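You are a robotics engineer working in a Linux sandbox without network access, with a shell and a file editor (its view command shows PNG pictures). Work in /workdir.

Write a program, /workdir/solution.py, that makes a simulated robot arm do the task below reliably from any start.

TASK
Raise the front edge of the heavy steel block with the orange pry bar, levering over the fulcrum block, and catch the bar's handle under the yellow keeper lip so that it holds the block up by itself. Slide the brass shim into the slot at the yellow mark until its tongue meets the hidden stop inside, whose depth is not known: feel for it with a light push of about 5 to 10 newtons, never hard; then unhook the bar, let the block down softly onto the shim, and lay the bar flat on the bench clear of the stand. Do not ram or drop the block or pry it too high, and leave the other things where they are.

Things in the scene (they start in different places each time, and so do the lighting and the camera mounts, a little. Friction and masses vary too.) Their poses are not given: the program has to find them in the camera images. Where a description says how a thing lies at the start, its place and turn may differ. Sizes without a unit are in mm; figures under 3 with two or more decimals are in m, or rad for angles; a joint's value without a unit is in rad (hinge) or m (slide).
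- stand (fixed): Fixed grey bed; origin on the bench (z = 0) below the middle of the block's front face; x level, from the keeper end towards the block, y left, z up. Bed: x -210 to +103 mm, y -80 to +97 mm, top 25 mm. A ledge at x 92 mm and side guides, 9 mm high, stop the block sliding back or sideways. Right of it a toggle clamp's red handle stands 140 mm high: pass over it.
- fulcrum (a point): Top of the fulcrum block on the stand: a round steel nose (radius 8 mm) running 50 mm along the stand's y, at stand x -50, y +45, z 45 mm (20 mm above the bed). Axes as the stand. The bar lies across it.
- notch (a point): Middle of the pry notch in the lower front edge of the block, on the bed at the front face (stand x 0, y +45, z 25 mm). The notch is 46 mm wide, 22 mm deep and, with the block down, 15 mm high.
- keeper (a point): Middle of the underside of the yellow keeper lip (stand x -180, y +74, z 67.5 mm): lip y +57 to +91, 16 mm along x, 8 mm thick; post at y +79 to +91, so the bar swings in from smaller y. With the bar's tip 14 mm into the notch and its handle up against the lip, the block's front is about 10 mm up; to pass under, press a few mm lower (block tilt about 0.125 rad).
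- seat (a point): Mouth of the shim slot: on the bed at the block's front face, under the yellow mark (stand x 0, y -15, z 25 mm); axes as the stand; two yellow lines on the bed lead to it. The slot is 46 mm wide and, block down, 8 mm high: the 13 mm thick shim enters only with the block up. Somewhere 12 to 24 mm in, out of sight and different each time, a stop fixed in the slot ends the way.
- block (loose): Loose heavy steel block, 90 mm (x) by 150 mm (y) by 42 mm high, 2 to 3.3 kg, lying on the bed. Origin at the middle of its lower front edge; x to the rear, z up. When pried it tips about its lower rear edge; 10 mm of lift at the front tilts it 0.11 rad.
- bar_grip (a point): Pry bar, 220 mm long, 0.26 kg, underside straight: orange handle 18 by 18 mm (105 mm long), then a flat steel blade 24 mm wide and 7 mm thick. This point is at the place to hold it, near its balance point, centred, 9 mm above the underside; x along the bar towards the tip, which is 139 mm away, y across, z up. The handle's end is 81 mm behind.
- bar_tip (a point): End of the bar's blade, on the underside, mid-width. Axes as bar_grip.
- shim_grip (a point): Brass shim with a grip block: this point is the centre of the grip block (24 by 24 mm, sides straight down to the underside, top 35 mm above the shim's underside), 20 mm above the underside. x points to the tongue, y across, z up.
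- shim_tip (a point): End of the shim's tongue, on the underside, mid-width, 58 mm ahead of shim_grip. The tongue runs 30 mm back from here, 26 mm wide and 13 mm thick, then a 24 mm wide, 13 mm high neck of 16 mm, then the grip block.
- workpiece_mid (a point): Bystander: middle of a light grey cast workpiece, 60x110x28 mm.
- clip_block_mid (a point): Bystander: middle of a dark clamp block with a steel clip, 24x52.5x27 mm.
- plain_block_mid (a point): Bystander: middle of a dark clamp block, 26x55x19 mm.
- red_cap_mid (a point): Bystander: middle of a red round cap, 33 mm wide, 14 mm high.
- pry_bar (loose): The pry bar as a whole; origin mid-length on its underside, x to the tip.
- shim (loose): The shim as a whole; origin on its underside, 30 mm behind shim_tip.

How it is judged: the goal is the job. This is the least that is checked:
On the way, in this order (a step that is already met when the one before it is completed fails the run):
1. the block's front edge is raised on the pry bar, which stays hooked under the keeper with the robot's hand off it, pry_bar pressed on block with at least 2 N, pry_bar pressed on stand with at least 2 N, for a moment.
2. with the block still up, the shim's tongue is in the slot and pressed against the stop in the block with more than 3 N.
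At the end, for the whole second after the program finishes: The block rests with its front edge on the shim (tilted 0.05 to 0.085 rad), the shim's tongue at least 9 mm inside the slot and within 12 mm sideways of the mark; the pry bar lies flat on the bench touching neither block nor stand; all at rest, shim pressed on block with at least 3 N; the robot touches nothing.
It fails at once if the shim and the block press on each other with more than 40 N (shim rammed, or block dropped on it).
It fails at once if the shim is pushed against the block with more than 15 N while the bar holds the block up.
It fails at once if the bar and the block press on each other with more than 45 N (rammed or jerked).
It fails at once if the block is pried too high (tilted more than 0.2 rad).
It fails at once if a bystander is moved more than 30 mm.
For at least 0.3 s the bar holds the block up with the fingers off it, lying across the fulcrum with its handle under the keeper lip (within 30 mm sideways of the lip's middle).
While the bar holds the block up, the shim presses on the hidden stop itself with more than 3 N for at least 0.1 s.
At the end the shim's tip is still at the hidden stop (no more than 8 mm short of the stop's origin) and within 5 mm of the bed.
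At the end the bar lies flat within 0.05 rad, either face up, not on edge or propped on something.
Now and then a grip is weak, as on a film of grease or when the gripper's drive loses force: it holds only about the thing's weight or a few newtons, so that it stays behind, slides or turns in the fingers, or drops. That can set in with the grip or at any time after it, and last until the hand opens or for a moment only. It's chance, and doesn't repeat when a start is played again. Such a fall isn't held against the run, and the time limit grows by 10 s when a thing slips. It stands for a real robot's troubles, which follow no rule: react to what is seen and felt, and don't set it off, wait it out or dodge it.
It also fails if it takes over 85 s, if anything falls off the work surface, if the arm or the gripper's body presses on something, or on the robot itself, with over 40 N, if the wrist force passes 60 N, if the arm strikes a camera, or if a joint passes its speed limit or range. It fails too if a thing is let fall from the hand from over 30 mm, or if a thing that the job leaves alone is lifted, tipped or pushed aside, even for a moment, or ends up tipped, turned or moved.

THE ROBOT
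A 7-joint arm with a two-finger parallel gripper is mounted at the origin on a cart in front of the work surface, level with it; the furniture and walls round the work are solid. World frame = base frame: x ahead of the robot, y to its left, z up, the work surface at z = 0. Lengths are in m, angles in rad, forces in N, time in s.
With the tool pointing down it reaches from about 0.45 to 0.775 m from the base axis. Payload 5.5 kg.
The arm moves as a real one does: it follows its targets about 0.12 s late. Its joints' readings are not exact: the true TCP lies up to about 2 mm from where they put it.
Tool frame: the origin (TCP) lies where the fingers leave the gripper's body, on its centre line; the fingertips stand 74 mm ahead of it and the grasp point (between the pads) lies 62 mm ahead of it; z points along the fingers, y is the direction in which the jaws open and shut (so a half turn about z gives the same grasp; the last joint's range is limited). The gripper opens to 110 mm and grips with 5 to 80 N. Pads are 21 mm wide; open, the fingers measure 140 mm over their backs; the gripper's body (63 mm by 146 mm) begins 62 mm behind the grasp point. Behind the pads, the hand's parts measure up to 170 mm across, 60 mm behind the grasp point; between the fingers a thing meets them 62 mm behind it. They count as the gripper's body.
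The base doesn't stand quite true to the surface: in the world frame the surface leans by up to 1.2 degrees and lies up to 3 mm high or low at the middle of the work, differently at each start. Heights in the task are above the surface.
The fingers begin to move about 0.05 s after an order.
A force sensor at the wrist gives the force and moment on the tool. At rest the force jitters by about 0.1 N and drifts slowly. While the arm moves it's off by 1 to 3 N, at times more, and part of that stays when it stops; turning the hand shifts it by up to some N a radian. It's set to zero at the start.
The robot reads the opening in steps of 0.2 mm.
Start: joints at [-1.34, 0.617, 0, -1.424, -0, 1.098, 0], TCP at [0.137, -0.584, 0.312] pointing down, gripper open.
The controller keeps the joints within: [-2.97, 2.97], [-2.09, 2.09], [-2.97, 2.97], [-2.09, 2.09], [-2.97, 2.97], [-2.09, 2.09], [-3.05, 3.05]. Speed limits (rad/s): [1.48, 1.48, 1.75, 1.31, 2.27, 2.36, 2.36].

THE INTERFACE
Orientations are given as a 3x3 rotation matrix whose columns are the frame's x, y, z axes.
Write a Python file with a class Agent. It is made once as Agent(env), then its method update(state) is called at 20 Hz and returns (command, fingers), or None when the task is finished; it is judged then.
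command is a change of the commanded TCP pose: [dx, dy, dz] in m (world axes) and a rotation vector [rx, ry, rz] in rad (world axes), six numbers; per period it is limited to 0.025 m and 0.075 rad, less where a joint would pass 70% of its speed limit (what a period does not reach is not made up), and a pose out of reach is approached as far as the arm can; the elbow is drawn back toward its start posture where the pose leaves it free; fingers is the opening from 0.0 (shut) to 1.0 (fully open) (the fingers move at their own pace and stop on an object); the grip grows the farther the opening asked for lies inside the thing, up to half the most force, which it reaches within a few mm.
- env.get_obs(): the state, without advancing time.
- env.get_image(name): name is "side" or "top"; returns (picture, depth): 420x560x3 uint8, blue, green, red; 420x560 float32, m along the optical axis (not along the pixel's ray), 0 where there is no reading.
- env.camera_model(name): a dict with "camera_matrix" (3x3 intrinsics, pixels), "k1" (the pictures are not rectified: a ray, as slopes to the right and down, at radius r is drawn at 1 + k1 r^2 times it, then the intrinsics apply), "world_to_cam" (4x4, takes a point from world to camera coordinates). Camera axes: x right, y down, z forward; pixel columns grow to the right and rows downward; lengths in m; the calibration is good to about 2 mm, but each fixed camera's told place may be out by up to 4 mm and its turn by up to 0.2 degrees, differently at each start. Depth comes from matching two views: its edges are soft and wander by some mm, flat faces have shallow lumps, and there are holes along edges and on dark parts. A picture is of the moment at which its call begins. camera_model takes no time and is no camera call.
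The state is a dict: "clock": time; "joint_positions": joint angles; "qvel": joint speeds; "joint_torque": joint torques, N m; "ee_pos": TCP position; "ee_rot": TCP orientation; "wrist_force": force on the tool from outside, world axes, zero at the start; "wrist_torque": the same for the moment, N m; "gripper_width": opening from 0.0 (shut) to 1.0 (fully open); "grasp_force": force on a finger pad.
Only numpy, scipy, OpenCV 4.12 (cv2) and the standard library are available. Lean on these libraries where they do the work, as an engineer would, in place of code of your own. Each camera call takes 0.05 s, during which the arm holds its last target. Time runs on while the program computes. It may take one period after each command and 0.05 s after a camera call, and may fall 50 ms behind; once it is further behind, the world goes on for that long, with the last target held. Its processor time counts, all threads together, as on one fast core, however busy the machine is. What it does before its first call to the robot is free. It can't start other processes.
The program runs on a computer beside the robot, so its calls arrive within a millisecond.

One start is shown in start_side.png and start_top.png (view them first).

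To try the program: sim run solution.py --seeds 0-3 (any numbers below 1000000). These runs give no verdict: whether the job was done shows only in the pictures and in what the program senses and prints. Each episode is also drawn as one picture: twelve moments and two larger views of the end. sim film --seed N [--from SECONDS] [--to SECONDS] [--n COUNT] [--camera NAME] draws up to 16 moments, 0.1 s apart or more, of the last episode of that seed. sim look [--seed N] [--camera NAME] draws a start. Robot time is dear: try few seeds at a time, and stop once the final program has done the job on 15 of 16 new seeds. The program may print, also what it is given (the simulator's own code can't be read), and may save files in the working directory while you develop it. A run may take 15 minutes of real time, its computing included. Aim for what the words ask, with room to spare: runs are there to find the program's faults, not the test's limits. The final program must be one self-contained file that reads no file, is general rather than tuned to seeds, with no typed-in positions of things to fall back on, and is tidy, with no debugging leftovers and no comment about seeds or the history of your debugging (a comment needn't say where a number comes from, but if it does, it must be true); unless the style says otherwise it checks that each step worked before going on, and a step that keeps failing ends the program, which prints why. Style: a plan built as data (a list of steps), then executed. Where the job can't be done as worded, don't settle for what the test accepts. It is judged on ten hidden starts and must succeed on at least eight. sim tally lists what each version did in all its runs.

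View /workdir/start_side.png

View /workdir/start_top.png

```bash
cd /workdir; ls -la; sim --help; sim run --help; sim film --help; sim look --help; nproc; python3 -c "import numpy,scipy,cv2;print(numpy.__version__,scipy.__version__,cv2.__version__)"; python3 -c "import matplotlib"
```

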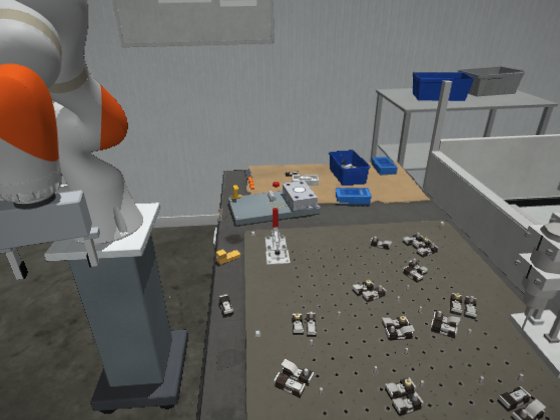

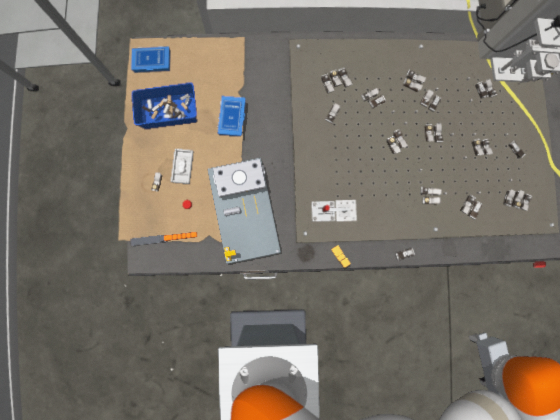

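```text
total 608
drwxr-xr-x  3 agent agent   4096 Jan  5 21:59 .
drwxr-xr-x 23 root  root    4096 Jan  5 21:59 ..
drwxr-xr-x  2 agent agent   4096 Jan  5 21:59 pics
-rw-r--r--  1 agent agent 272668 Jan  1  1970 start_side.png
-rw-r--r--  1 agent agent 334119 Jan  1  1970 start_top.png
usage: sim [-h] {run,look,film,tally} ...

positional arguments:
  {run,look,film,tally}

options:
  -h, --help            show this help message and exit
usage: sim run [-h] [--seeds SEEDS] [--film] program

positional arguments:
  program

options:
  -h, --help     show this help message and exit
  --seeds SEEDS
  --film
usage: sim film [-h] [--seed SEED] [--from START] [--to STOP] [--n N]
                [--camera CAMERA]

options:
  -h, --help       show this help message and exit
  --seed SEED
  --from START
  --to STOP
  --n N
  --camera CAMERA
usage: sim look [-h] [--seed SEED] [--camera CAMERA]

options:
  -h, --help       show this help message and exit
  --seed SEED
  --camera CAMERA
4
2.3.5 1.16.1 4.12.0
Traceback (most recent call last):
  File "<string>", line 1, in <module>
    import matplotlib
ModuleNotFoundError: No module named 'matplotlib'
```

```bash
cd /workdir; mkdir -p data; cat > cap.py <<'E'
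import numpy as np, os, pickle, time
class Agent:
    def __init__(s, env):
        s.env=env
    def update(s, st):
        e=s.env
        d={'st':st}
        for c in('top','side'):
            d[c]=[e.get_image(c) for i in range(6)]
            d[c+'_m']=e.camera_model(c)
        n=len(os.listdir('/workdir/data'))
        key='%.5f'%np.array(d['top_m']['world_to_cam'])[0,3]
        pickle.dump(d,open('/workdir/data/cap_%s.pkl'%key,'wb'))
        print(key)
        if n==0: print(st,d['top_m'],d['side_m'])
        return None
E
time sim run cap.py --seeds 0-7; ls data pics
```

```text
seed 0: ran (1.9 s)
  peaks (forces smoothed over 0.04 s; joint_speed as a share of its limit): {'wrist_N': 0.02, 'joint_speed': 0.0}
  printed:
    -0.01164
seed 1: ran (1.9 s)
  peaks (forces smoothed over 0.04 s; joint_speed as a share of its limit): {'wrist_N': 0.04, 'joint_speed': 0.0}
  printed:
    -0.01839
seed 2: ran (1.9 s)
  peaks (forces smoothed over 0.04 s; joint_speed as a share of its limit): {'wrist_N': 0.02, 'joint_speed': 0.0}
  printed:
    -0.00485
    {'clock': 0.0, 'joint_positions': array([-1.33998650e+00,  6.17304495e-01,  7.36132832e-06, -1.42439773e+00,
           -7.09606893e-06,  1.09831012e+00,  2.06119914e-06]), 'qvel': array([6.70603446e-04, 5.81176341e-04, 6.71142914e-04, 2.78743999e-05,
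           3.41279670e-04, 1.16645085e-03, 1.95717344e-04]), 'joint_torque': array([-3.83411273e-01, -5.97191208e+01, -6.36865823e-01,  2.49359575e+01,
           -6.55564091e-01, -5.05193239e-02, -1.86281114e-03]), 'ee_pos': array([ 0.13724062, -0.5839974 ,  0.31150826]), 'ee_rot': array([[-2.28772637e-01,  9.73479816e-01,  3.59526729e-04],
           [ 9.73478599e-01,  2.28772919e-01, -1.53886852e-03],
           [-1.58030743e-03, -2.05943314e-06, -9.99998751e-01]]), 'wrist_force': array([0., 0., 0.]), 'wrist_torque': array([ 0.00125986,  0.00657279, -0.00357979]), 'grasp_force': 0.0, 'gripper_width': 1.0007601809954751} {'camera_matrix': array([[445.64809549,   0.        , 275.33651782],
           [  0.        , 445.64809549, 207.73028995],
           [  0.        ,   0.        ,   1.        ]]), 'k1': -0.14145375790834974, 'world_to_cam': array([[-0.02901588, -0.99940361, -0.01872189, -0.00484974],
           [-0.99568831,  0.03054879, -0.08758743,  0.5798696 ],
           [ 0.08810713,  0.01609974, -0.99598089,  1.40989708],
           [ 0.        ,  0.        ,  0.        ,  1.        ]])} {'camera_matrix': array([[384.58711178,   0.        , 272.03406834],
           [  0.        , 384.58711178, 207.16724907],
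           [  0.        ,   0.        ,   1.        ]]), 'k1': 0.012634406084838897, 'world_to_cam': array([[ 0.99853911, -0.05239677, -0.01319974, -0.58928593],
           [-0.03488663, -0.43862208, -0.89799421,  0.09044933],
           [ 0.0412623 ,  0.89714282, -0.43980925,  1.35507447],
           [ 0.        ,  0.        ,  0.        ,  1.        ]])}
seed 3: ran (1.9 s)
  peaks (forces smoothed over 0.04 s; joint_speed as a share of its limit): {'wrist_N': 0.03, 'joint_speed': 0.0}
  printed:
    -0.01353
seed 4: ran (1.9 s)
  peaks (forces smoothed over 0.04 s; joint_speed as a share of its limit): {'wrist_N': 0.05, 'joint_speed': 0.0}
  printed:
    -0.01324
seed 5: ran (1.9 s)
  peaks (forces smoothed over 0.04 s; joint_speed as a share of its limit): {'wrist_N': 0.03, 'joint_speed': 0.0}
  printed:
    -0.01401
seed 6: ran (1.9 s)
  peaks (forces smoothed over 0.04 s; joint_speed as a share of its limit): {'wrist_N': 0.03, 'joint_speed': 0.0}
  printed:
    -0.04422
seed 7: ran (1.9 s)
  peaks (forces smoothed over 0.04 s; joint_speed as a share of its limit): {'wrist_N': 0.02, 'joint_speed': 0.0}
  printed:
    -0.03640
8 run
data:
cap_-0.00485.pkl
cap_-0.01164.pkl
cap_-0.01324.pkl
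cap_-0.01353.pkl
cap_-0.01401.pkl
cap_-0.01839.pkl
cap_-0.03640.pkl
cap_-0.04422.pkl

pics:

real	0m21.295s
user	0m0.024s
sys	0m0.004s
```

```bash
cd /workdir/data; i=0; for k in -0.01164 -0.01839 -0.00485 -0.01353 -0.01324 -0.01401 -0.04422 -0.03640; do mv cap_$k.pkl s$i.pkl; i=$((i+1)); done; cd ..; cat > v1.py <<'E'
import pickle,numpy as np,cv2
T=[];S=[]
for i in range(8):
    d=pickle.load(open(f'data/s{i}.pkl','rb'))
    im=np.mean([a for a,b in d['top']],0).astype(np.uint8)
    T.append(cv2.resize(im[110:310,100:420],None,fx=2.5,fy=2.5,interpolation=cv2.INTER_CUBIC))
    im=np.mean([a for a,b in d['side']],0).astype(np.uint8)
    S.append(cv2.resize(im[150:310,170:400],None,fx=3.2,fy=3.2,interpolation=cv2.INTER_CUBIC))
    D=np.array([b for a,b in d['top']]);I=np.array([a for a,b in d['top']]).astype(float)
    ok=(D>0).all(0)
    print(np.median(D.std(0)[ok]),np.median(I.std(0)),ok.mean(),(D[0]>0).mean(),d['top_m']['k1'],d['top_m']['camera_matrix'][0,0])
cv2.imwrite('pics/t.png',np.vstack([np.hstack(T[i:i+2]) for i in range(0,8,2)]))
cv2.imwrite('pics/s.png',np.vstack([np.hstack(S[i:i+2]) for i in range(0,8,2)]))
E
python3 v1.py; sim look --seed 0; sim look --seed 0 --camera foo
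```

View /workdir/pics/t.png

View /workdir/pics/s.png

```text
0.0041728616 1.0671873729054748 0.9114498299319728 0.9542687074829932 -0.14145375790834974 445.6480954944335
0.004109067 1.0671873729054748 0.9110756802721088 0.9533843537414965 -0.14145375790834974 445.6480954944335
0.0042376183 1.0671873729054748 0.9091666666666667 0.9513392857142857 -0.14145375790834974 445.6480954944335
0.004234231 1.0671873729054748 0.9071641156462585 0.9506164965986394 -0.14145375790834974 445.6480954944335
0.0040982757 1.0671873729054748 0.9088265306122449 0.9527636054421769 -0.14145375790834974 445.6480954944335
0.0041764695 1.0671873729054748 0.9000850340136054 0.9486692176870748 -0.14145375790834974 445.6480954944335
0.004243485 1.1055415967851334 0.907546768707483 0.9500425170068028 -0.14145375790834974 445.6480954944335
0.004101448 1.1055415967851334 0.9097534013605442 0.9521003401360544 -0.14145375790834974 445.6480954944335
picture: /workdir/pics/look_1.png
refused: cameras: side, top
```

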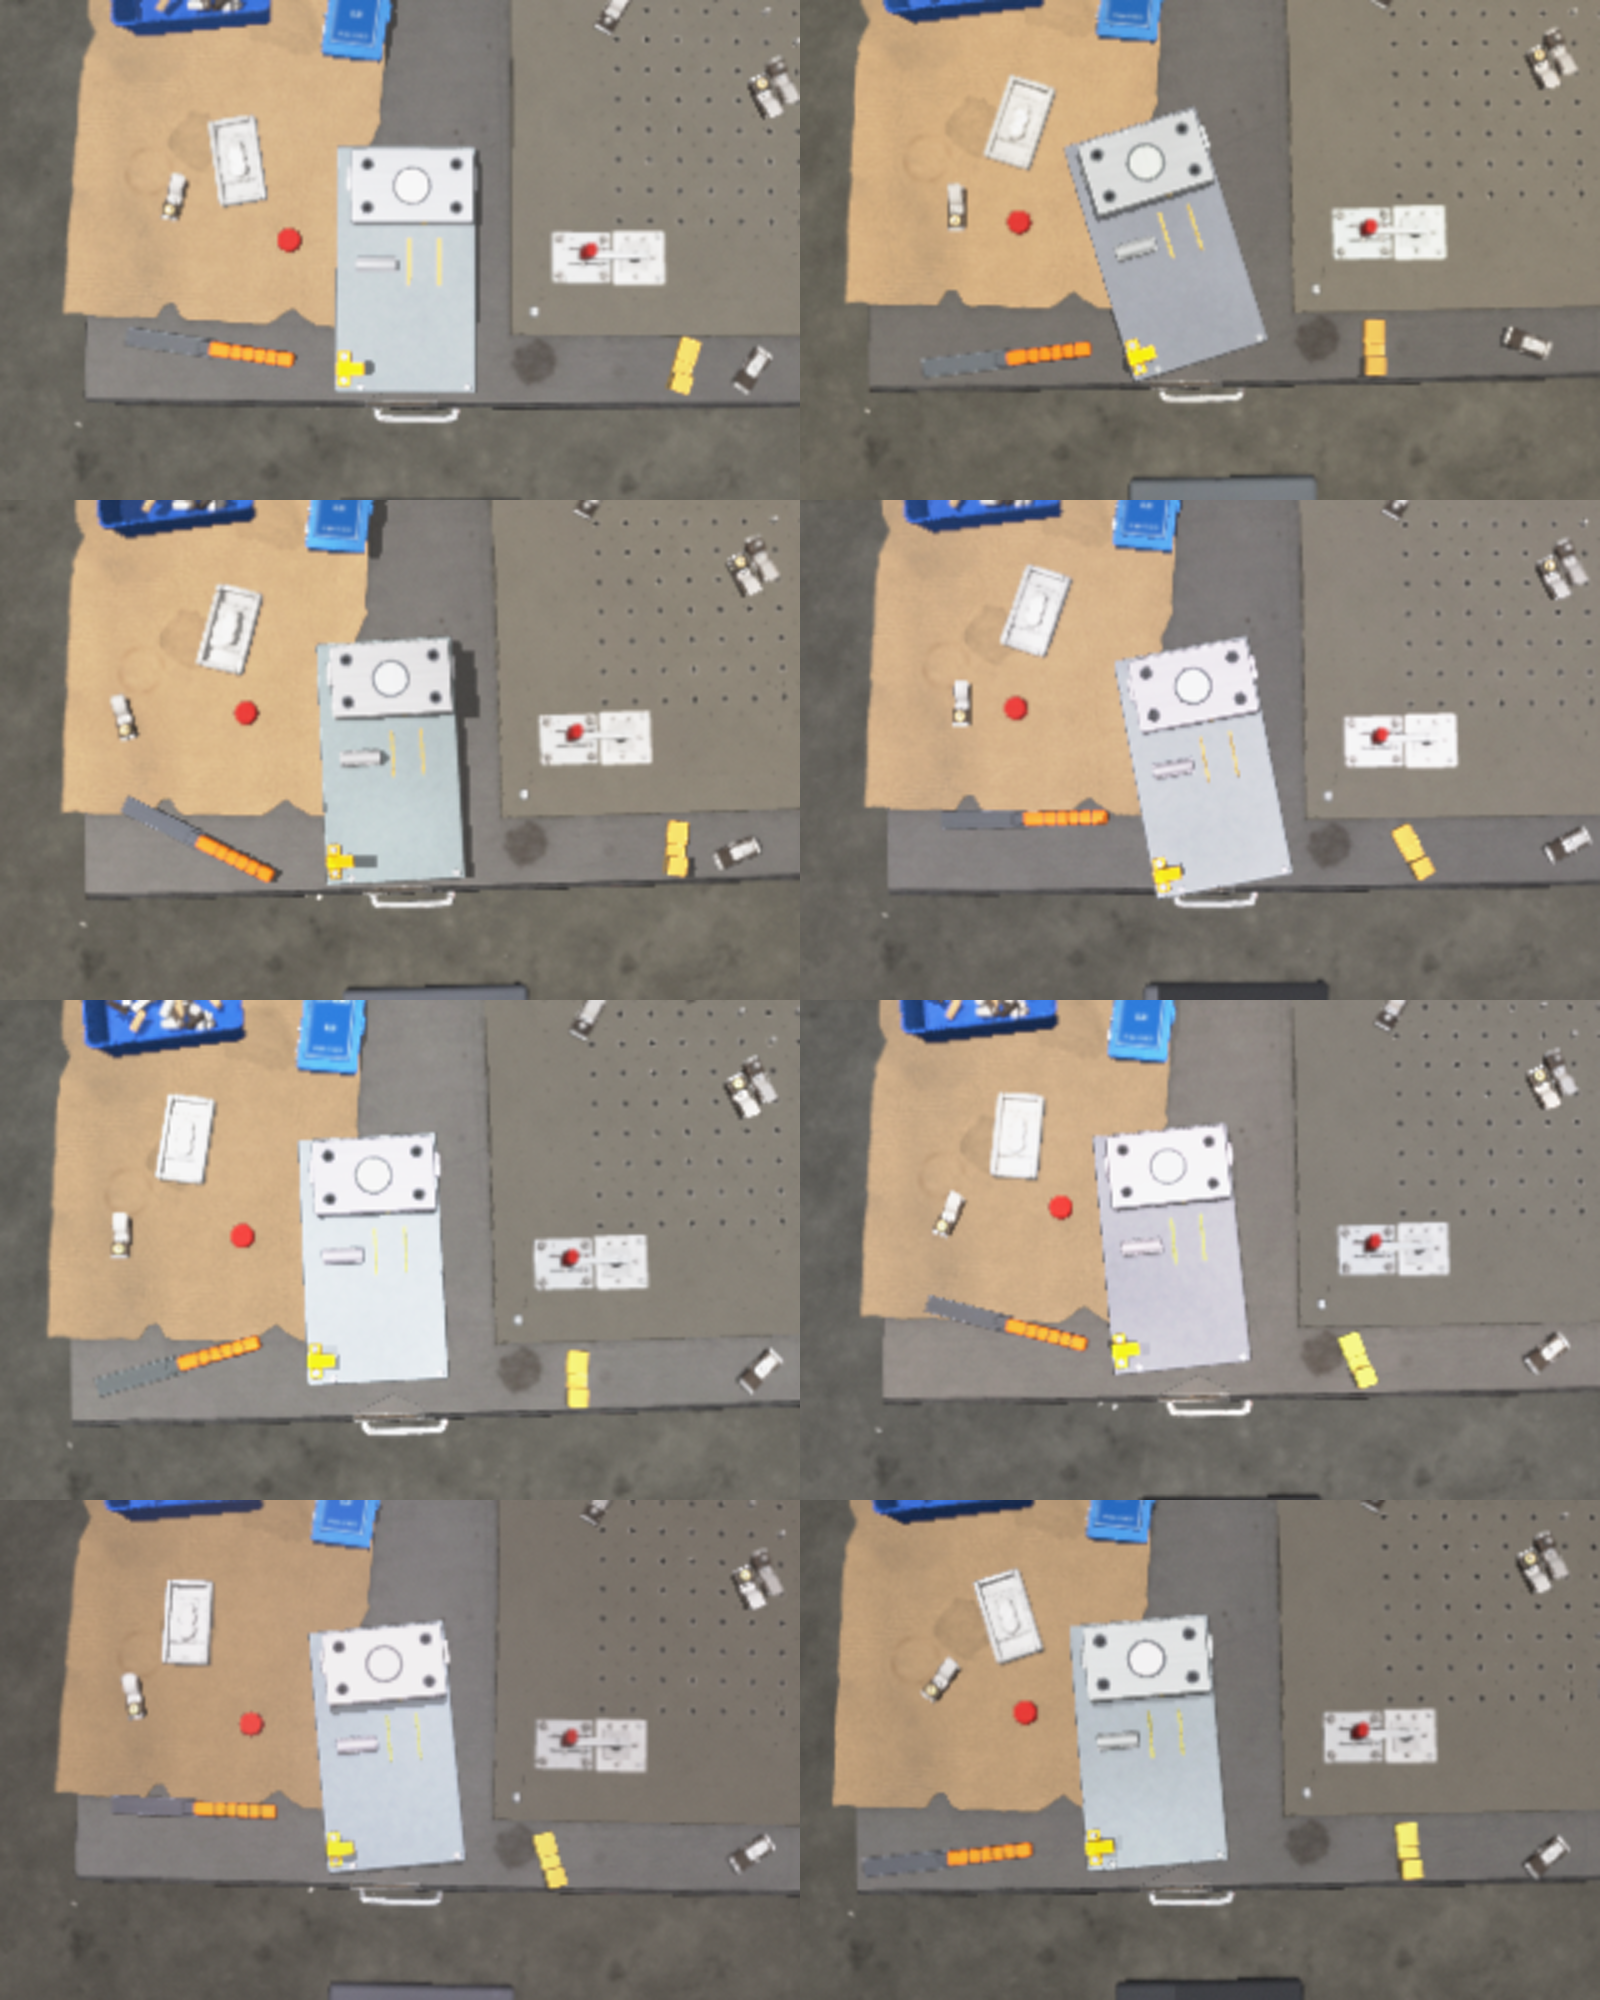

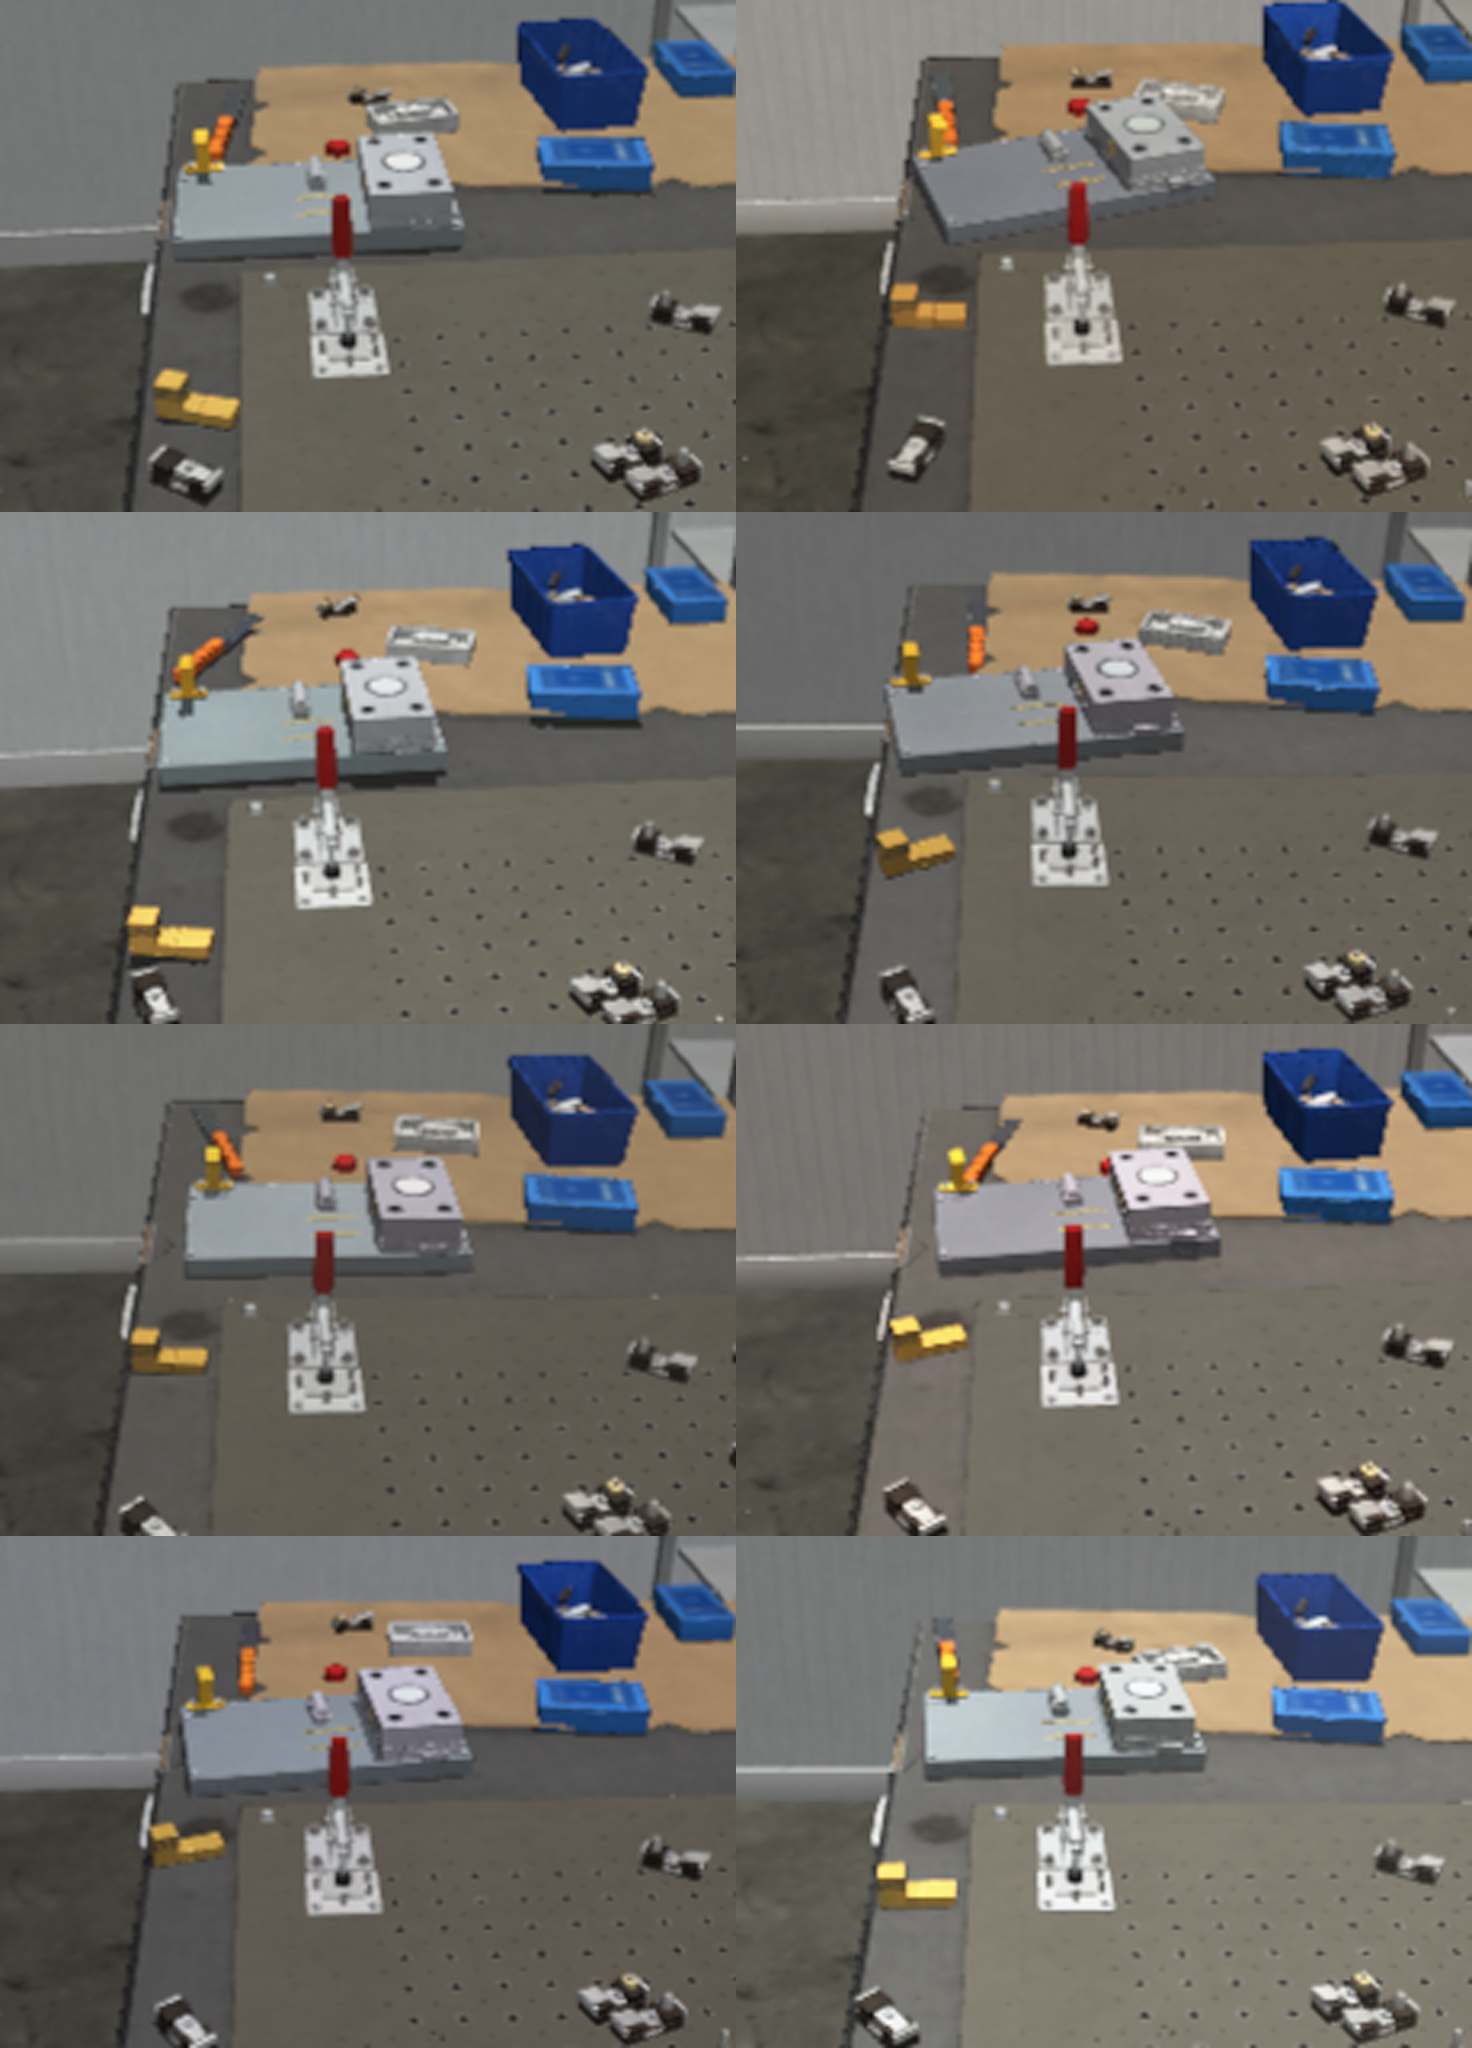

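```bash
cd /workdir; cat > v2.py <<'E'
import pickle,numpy as np,cv2
def cloud(m,D):
    K=m['camera_matrix'];v,u=np.mgrid[:420,:560]
    r=cv2.undistortPoints(np.stack([u,v],-1).reshape(-1,1,2).astype(float),K,np.array([m['k1'],0,0,0])).reshape(420,560,2)
    P=np.dstack([r,np.ones((420,560))])*D[...,None]
    T=np.linalg.inv(m['world_to_cam']);return P@T[:3,:3].T+T[:3,3]
def proj(m,P):
    T=m['world_to_cam'];c=P@T[:3,:3].T+T[:3,3];s=c[...,:2]/c[...,2:];s=s*(1+m['k1']*(s**2).sum(-1,keepdims=True));K=m['camera_matrix'];return s*K[0,0]+K[:2,2]
if __name__=='__main__':
  R=[]
  for i in range(8):
    d=pickle.load(open(f'data/s{i}.pkl','rb'))
    for c in ('side','top'):
        m=d[c+'_m'];D=np.array([b for a,b in d[c]]);n=(D>0).sum(0);D=D.sum(0)/np.maximum(n,1)
        P=cloud(m,D)
        ok=(n>3)&(P[...,0]>.42)&(P[...,0]<.9)&(abs(P[...,1])<.5)&(abs(P[...,2])<.02)
        Q=P[ok];A=np.c_[Q[:,0]-.55,Q[:,1]-.1,np.ones(len(Q))];k=np.ones(len(Q),bool)
        for t in(.01,.006,.005,.005):
            co=np.linalg.lstsq(A[k],Q[k,2],rcond=None)[0];k=abs(A@co-Q[:,2])<t
        print(i,c,np.round(co*1000,1),np.std((A@co-Q[:,2])[k]).round(4),np.linalg.inv(m['world_to_cam'])[:3,3].round(3))
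    H=P[...,2]-(co[0]*(P[...,0]-.55)+co[1]*(P[...,1]-.1)+co[2])
    im=np.mean([a for a,b in d['top']],0).astype(np.uint8)
    h=cv2.applyColorMap(np.clip((H+.01)/.06*255,0,255).astype(np.uint8),cv2.COLORMAP_TURBO);h[n==0]=0
    if i in(0,1,5):R.append(cv2.resize(np.hstack([im[150:285,115:420],h[150:285,115:420]]),None,fx=3.2,fy=3.2,interpolation=cv2.INTER_NEAREST))
    if i==1:
        X,Y=np.meshgrid(np.arange(.78,.36,-.0005),np.arange(.58,-.25,-.0005),indexing='ij')
        uv=proj(m,np.dstack([X,Y,co[0]*(X-.55)+co[1]*(Y-.1)+co[2]+.025])).astype(np.float32)
        cv2.imwrite('pics/o.png',cv2.remap(im,uv,None,cv2.INTER_CUBIC))
  cv2.imwrite('pics/t.png',np.vstack(R))
E
python3 v2.py
```

View /workdir/pics/t.png

View /workdir/pics/o.png

View /workdir/pics/look_1.png

```text
0 side [-0.9  0.3  9.3] 0.0023 [ 0.516 -1.204  0.658]
0 top [ 7.8  0.5 13. ] 0.0024 [ 0.472 -0.023  1.435]
1 side [-11.3 -11.2   7.8] 0.0021 [ 0.545 -1.19   0.694]
1 top [-13.   -9.9   8.6] 0.0024 [ 0.497 -0.017  1.431]
2 side [13.5  4.6 11.2] 0.0022 [ 0.536 -1.207  0.669]
2 top [ 8.7  3.6 10.3] 0.0025 [ 0.453 -0.045  1.455]
3 side [26.3 -8.4  0.7] 0.0021 [ 0.502 -1.205  0.672]
3 top [19.7 -8.7  0.8] 0.0024 [ 0.445 -0.034  1.447]
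4 side [ -7.8 -13.   10.8] 0.0022 [ 0.531 -1.187  0.7  ]
4 top [ -8.9 -15.4   2.7] 0.0025 [ 0.492 -0.015  1.431]
5 side [ 5.5  6.5 12.6] 0.0021 [ 0.546 -1.213  0.655]
5 top [ 4.6  6.2 14.5] 0.0024 [ 0.45  -0.044  1.455]
6 side [-8.7 -7.9 12.1] 0.0022 [ 0.53  -1.206  0.691]
6 top [-4.1 -8.1 13.4] 0.0024 [ 0.479 -0.044  1.46 ]
7 side [ 8.9  5.  11.7] 0.0021 [ 0.512 -1.227  0.643]
7 top [18.6  6.8  7.1] 0.0025 [ 0.462 -0.032  1.426]
```

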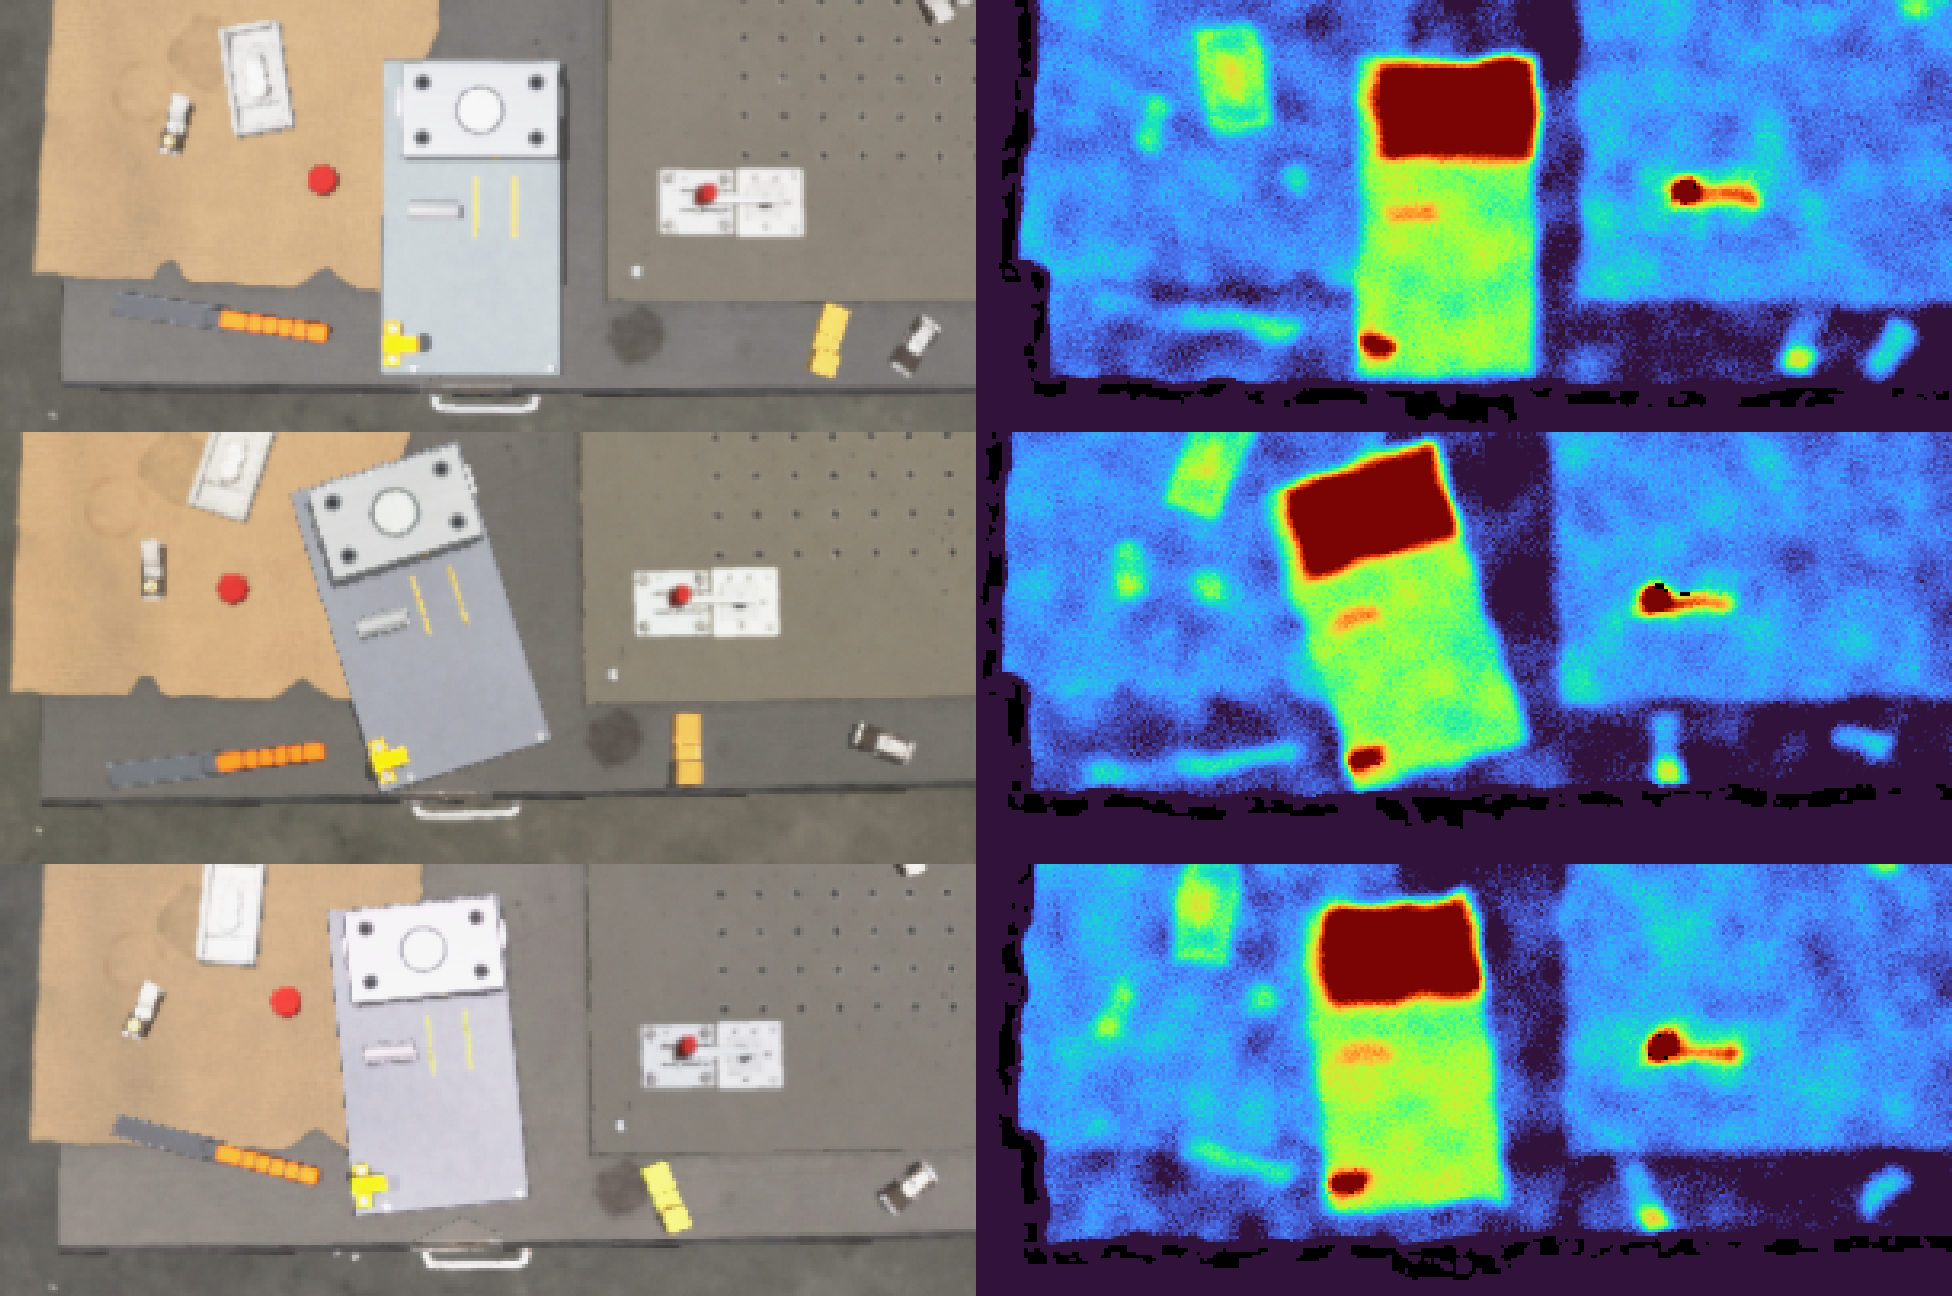

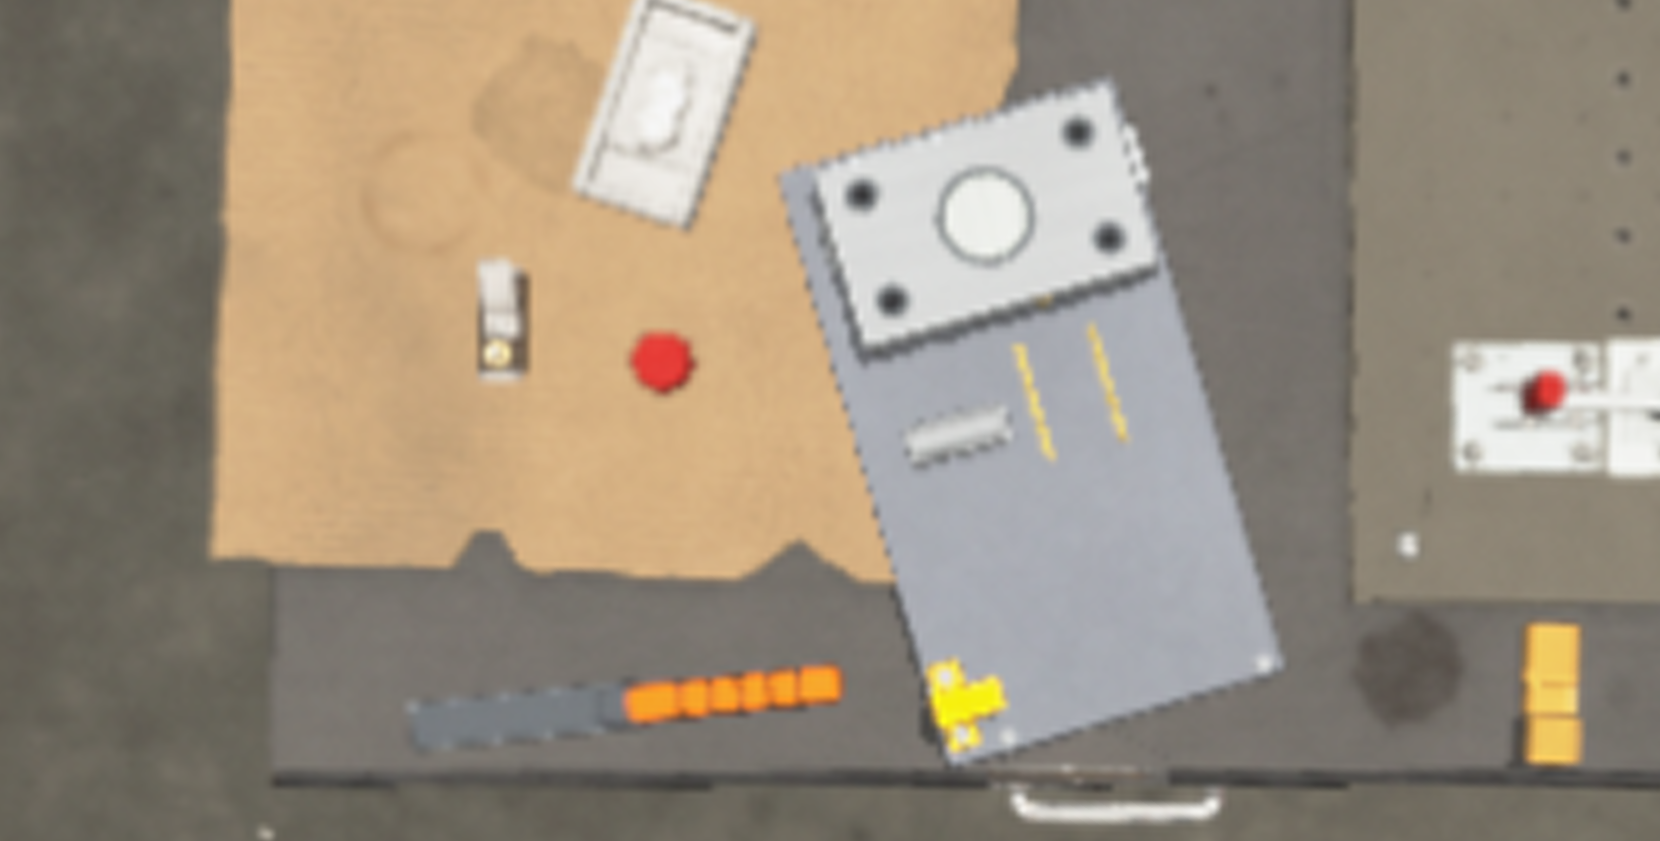

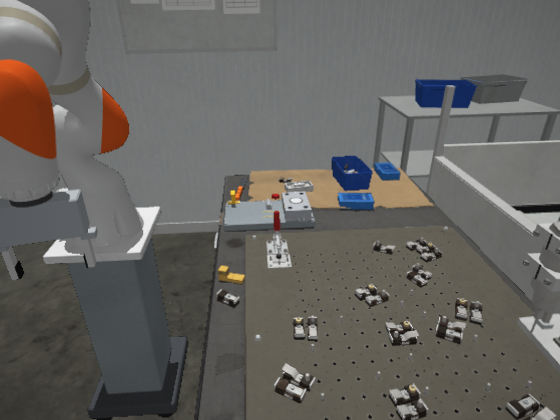

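```bash
cd /workdir; cat > v3.py <<'E'
from v2 import *
R=[]
for i in range(8):
    d=pickle.load(open(f'data/s{i}.pkl','rb'));row=[]
    for c in ('side','top'):
        m=d[c+'_m'];D=np.array([b for a,b in d[c]]);n=(D>0).sum(0);D=D.sum(0)/np.maximum(n,1)
        P=cloud(m,D);x,y,z=P.transpose(2,0,1)
        im=d[c][0][0].astype(float)
        ok=(n>3)&(abs(z)<.04)
        card=ok&(im[...,2]>im[...,0]*1.3)&(y>.15)&(x>.52)&(x<1.1)&(y<.43)
        plate=ok&(x>.51)&(x<1.05)&(y<-.08)&(y>-.8)
        bench=ok&(((x>.41)&(x<.46)&(y>-.8)&(y<.42)&((y<-.04)|(y>.2)))|((x>.78)&(x<1.1)&(y>-.02)&(y<.08)))
        Q=np.vstack([P[k] for k in(bench,card,plate)]);L=np.concatenate([np.full(k.sum(),j) for j,k in enumerate((bench,card,plate))])
        A=np.c_[Q[:,0]-.55,Q[:,1]-.1,np.ones(len(Q)),L==1,L==2];k=np.ones(len(Q),bool)
        for t in(.01,.006,.005,.005,.005):
            co=np.linalg.lstsq(A[k],Q[k,2],rcond=None)[0];k=abs(A@co-Q[:,2])<t
        print(i,c,np.round(co*1000,1),np.std((A@co-Q[:,2])[k]).round(4))
        H=z-(co[0]*(x-.55)+co[1]*(y-.1)+co[2])
        h=cv2.applyColorMap(np.clip((H+.01)/.04*255,0,255).astype(np.uint8),cv2.COLORMAP_TURBO);h[n==0]=0
        row.append(h[:290] if c=='top' else h[130:])
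    R.append(np.hstack(row))
cv2.imwrite('pics/t.png',np.vstack(R[:5]))
E
python3 v3.py
```

View /workdir/pics/t.png

```text
0 side [-3.4 10.9  2.   5.4 12.7] 0.0018
0 top [-0.3 11.1  5.8  6.3 13.4] 0.0023
1 side [-16.6  -3.2  -0.6   7.   13. ] 0.0018
1 top [-16.8  -0.3   1.3   6.   12.2] 0.0022
2 side [ 6.4 15.5  4.7  6.6 12.9] 0.0018
2 top [ 4.9 16.1  3.   5.5 13.7] 0.0023
3 side [21.3  0.5 -6.9  5.3 12.8] 0.0018
3 top [17.2  3.3 -6.1  5.  12.7] 0.0022
4 side [-13.5  -2.8   3.8   5.7  13.1] 0.0018
4 top [-13.4  -3.5  -4.3   5.6  13.1] 0.0023
5 side [ 0.6 16.1  6.1  5.5 11.8] 0.0018
5 top [-2.3 17.9  8.3  6.3 12.8] 0.0023
6 side [-11.3   1.7   5.    5.9  12.3] 0.0019
6 top [-12.9   2.    7.4   5.6  13. ] 0.0022
7 side [ 8.1 14.4  3.4  7.  13.1] 0.0018
7 top [13.  17.5  0.3  5.4 12.7] 0.0023
```

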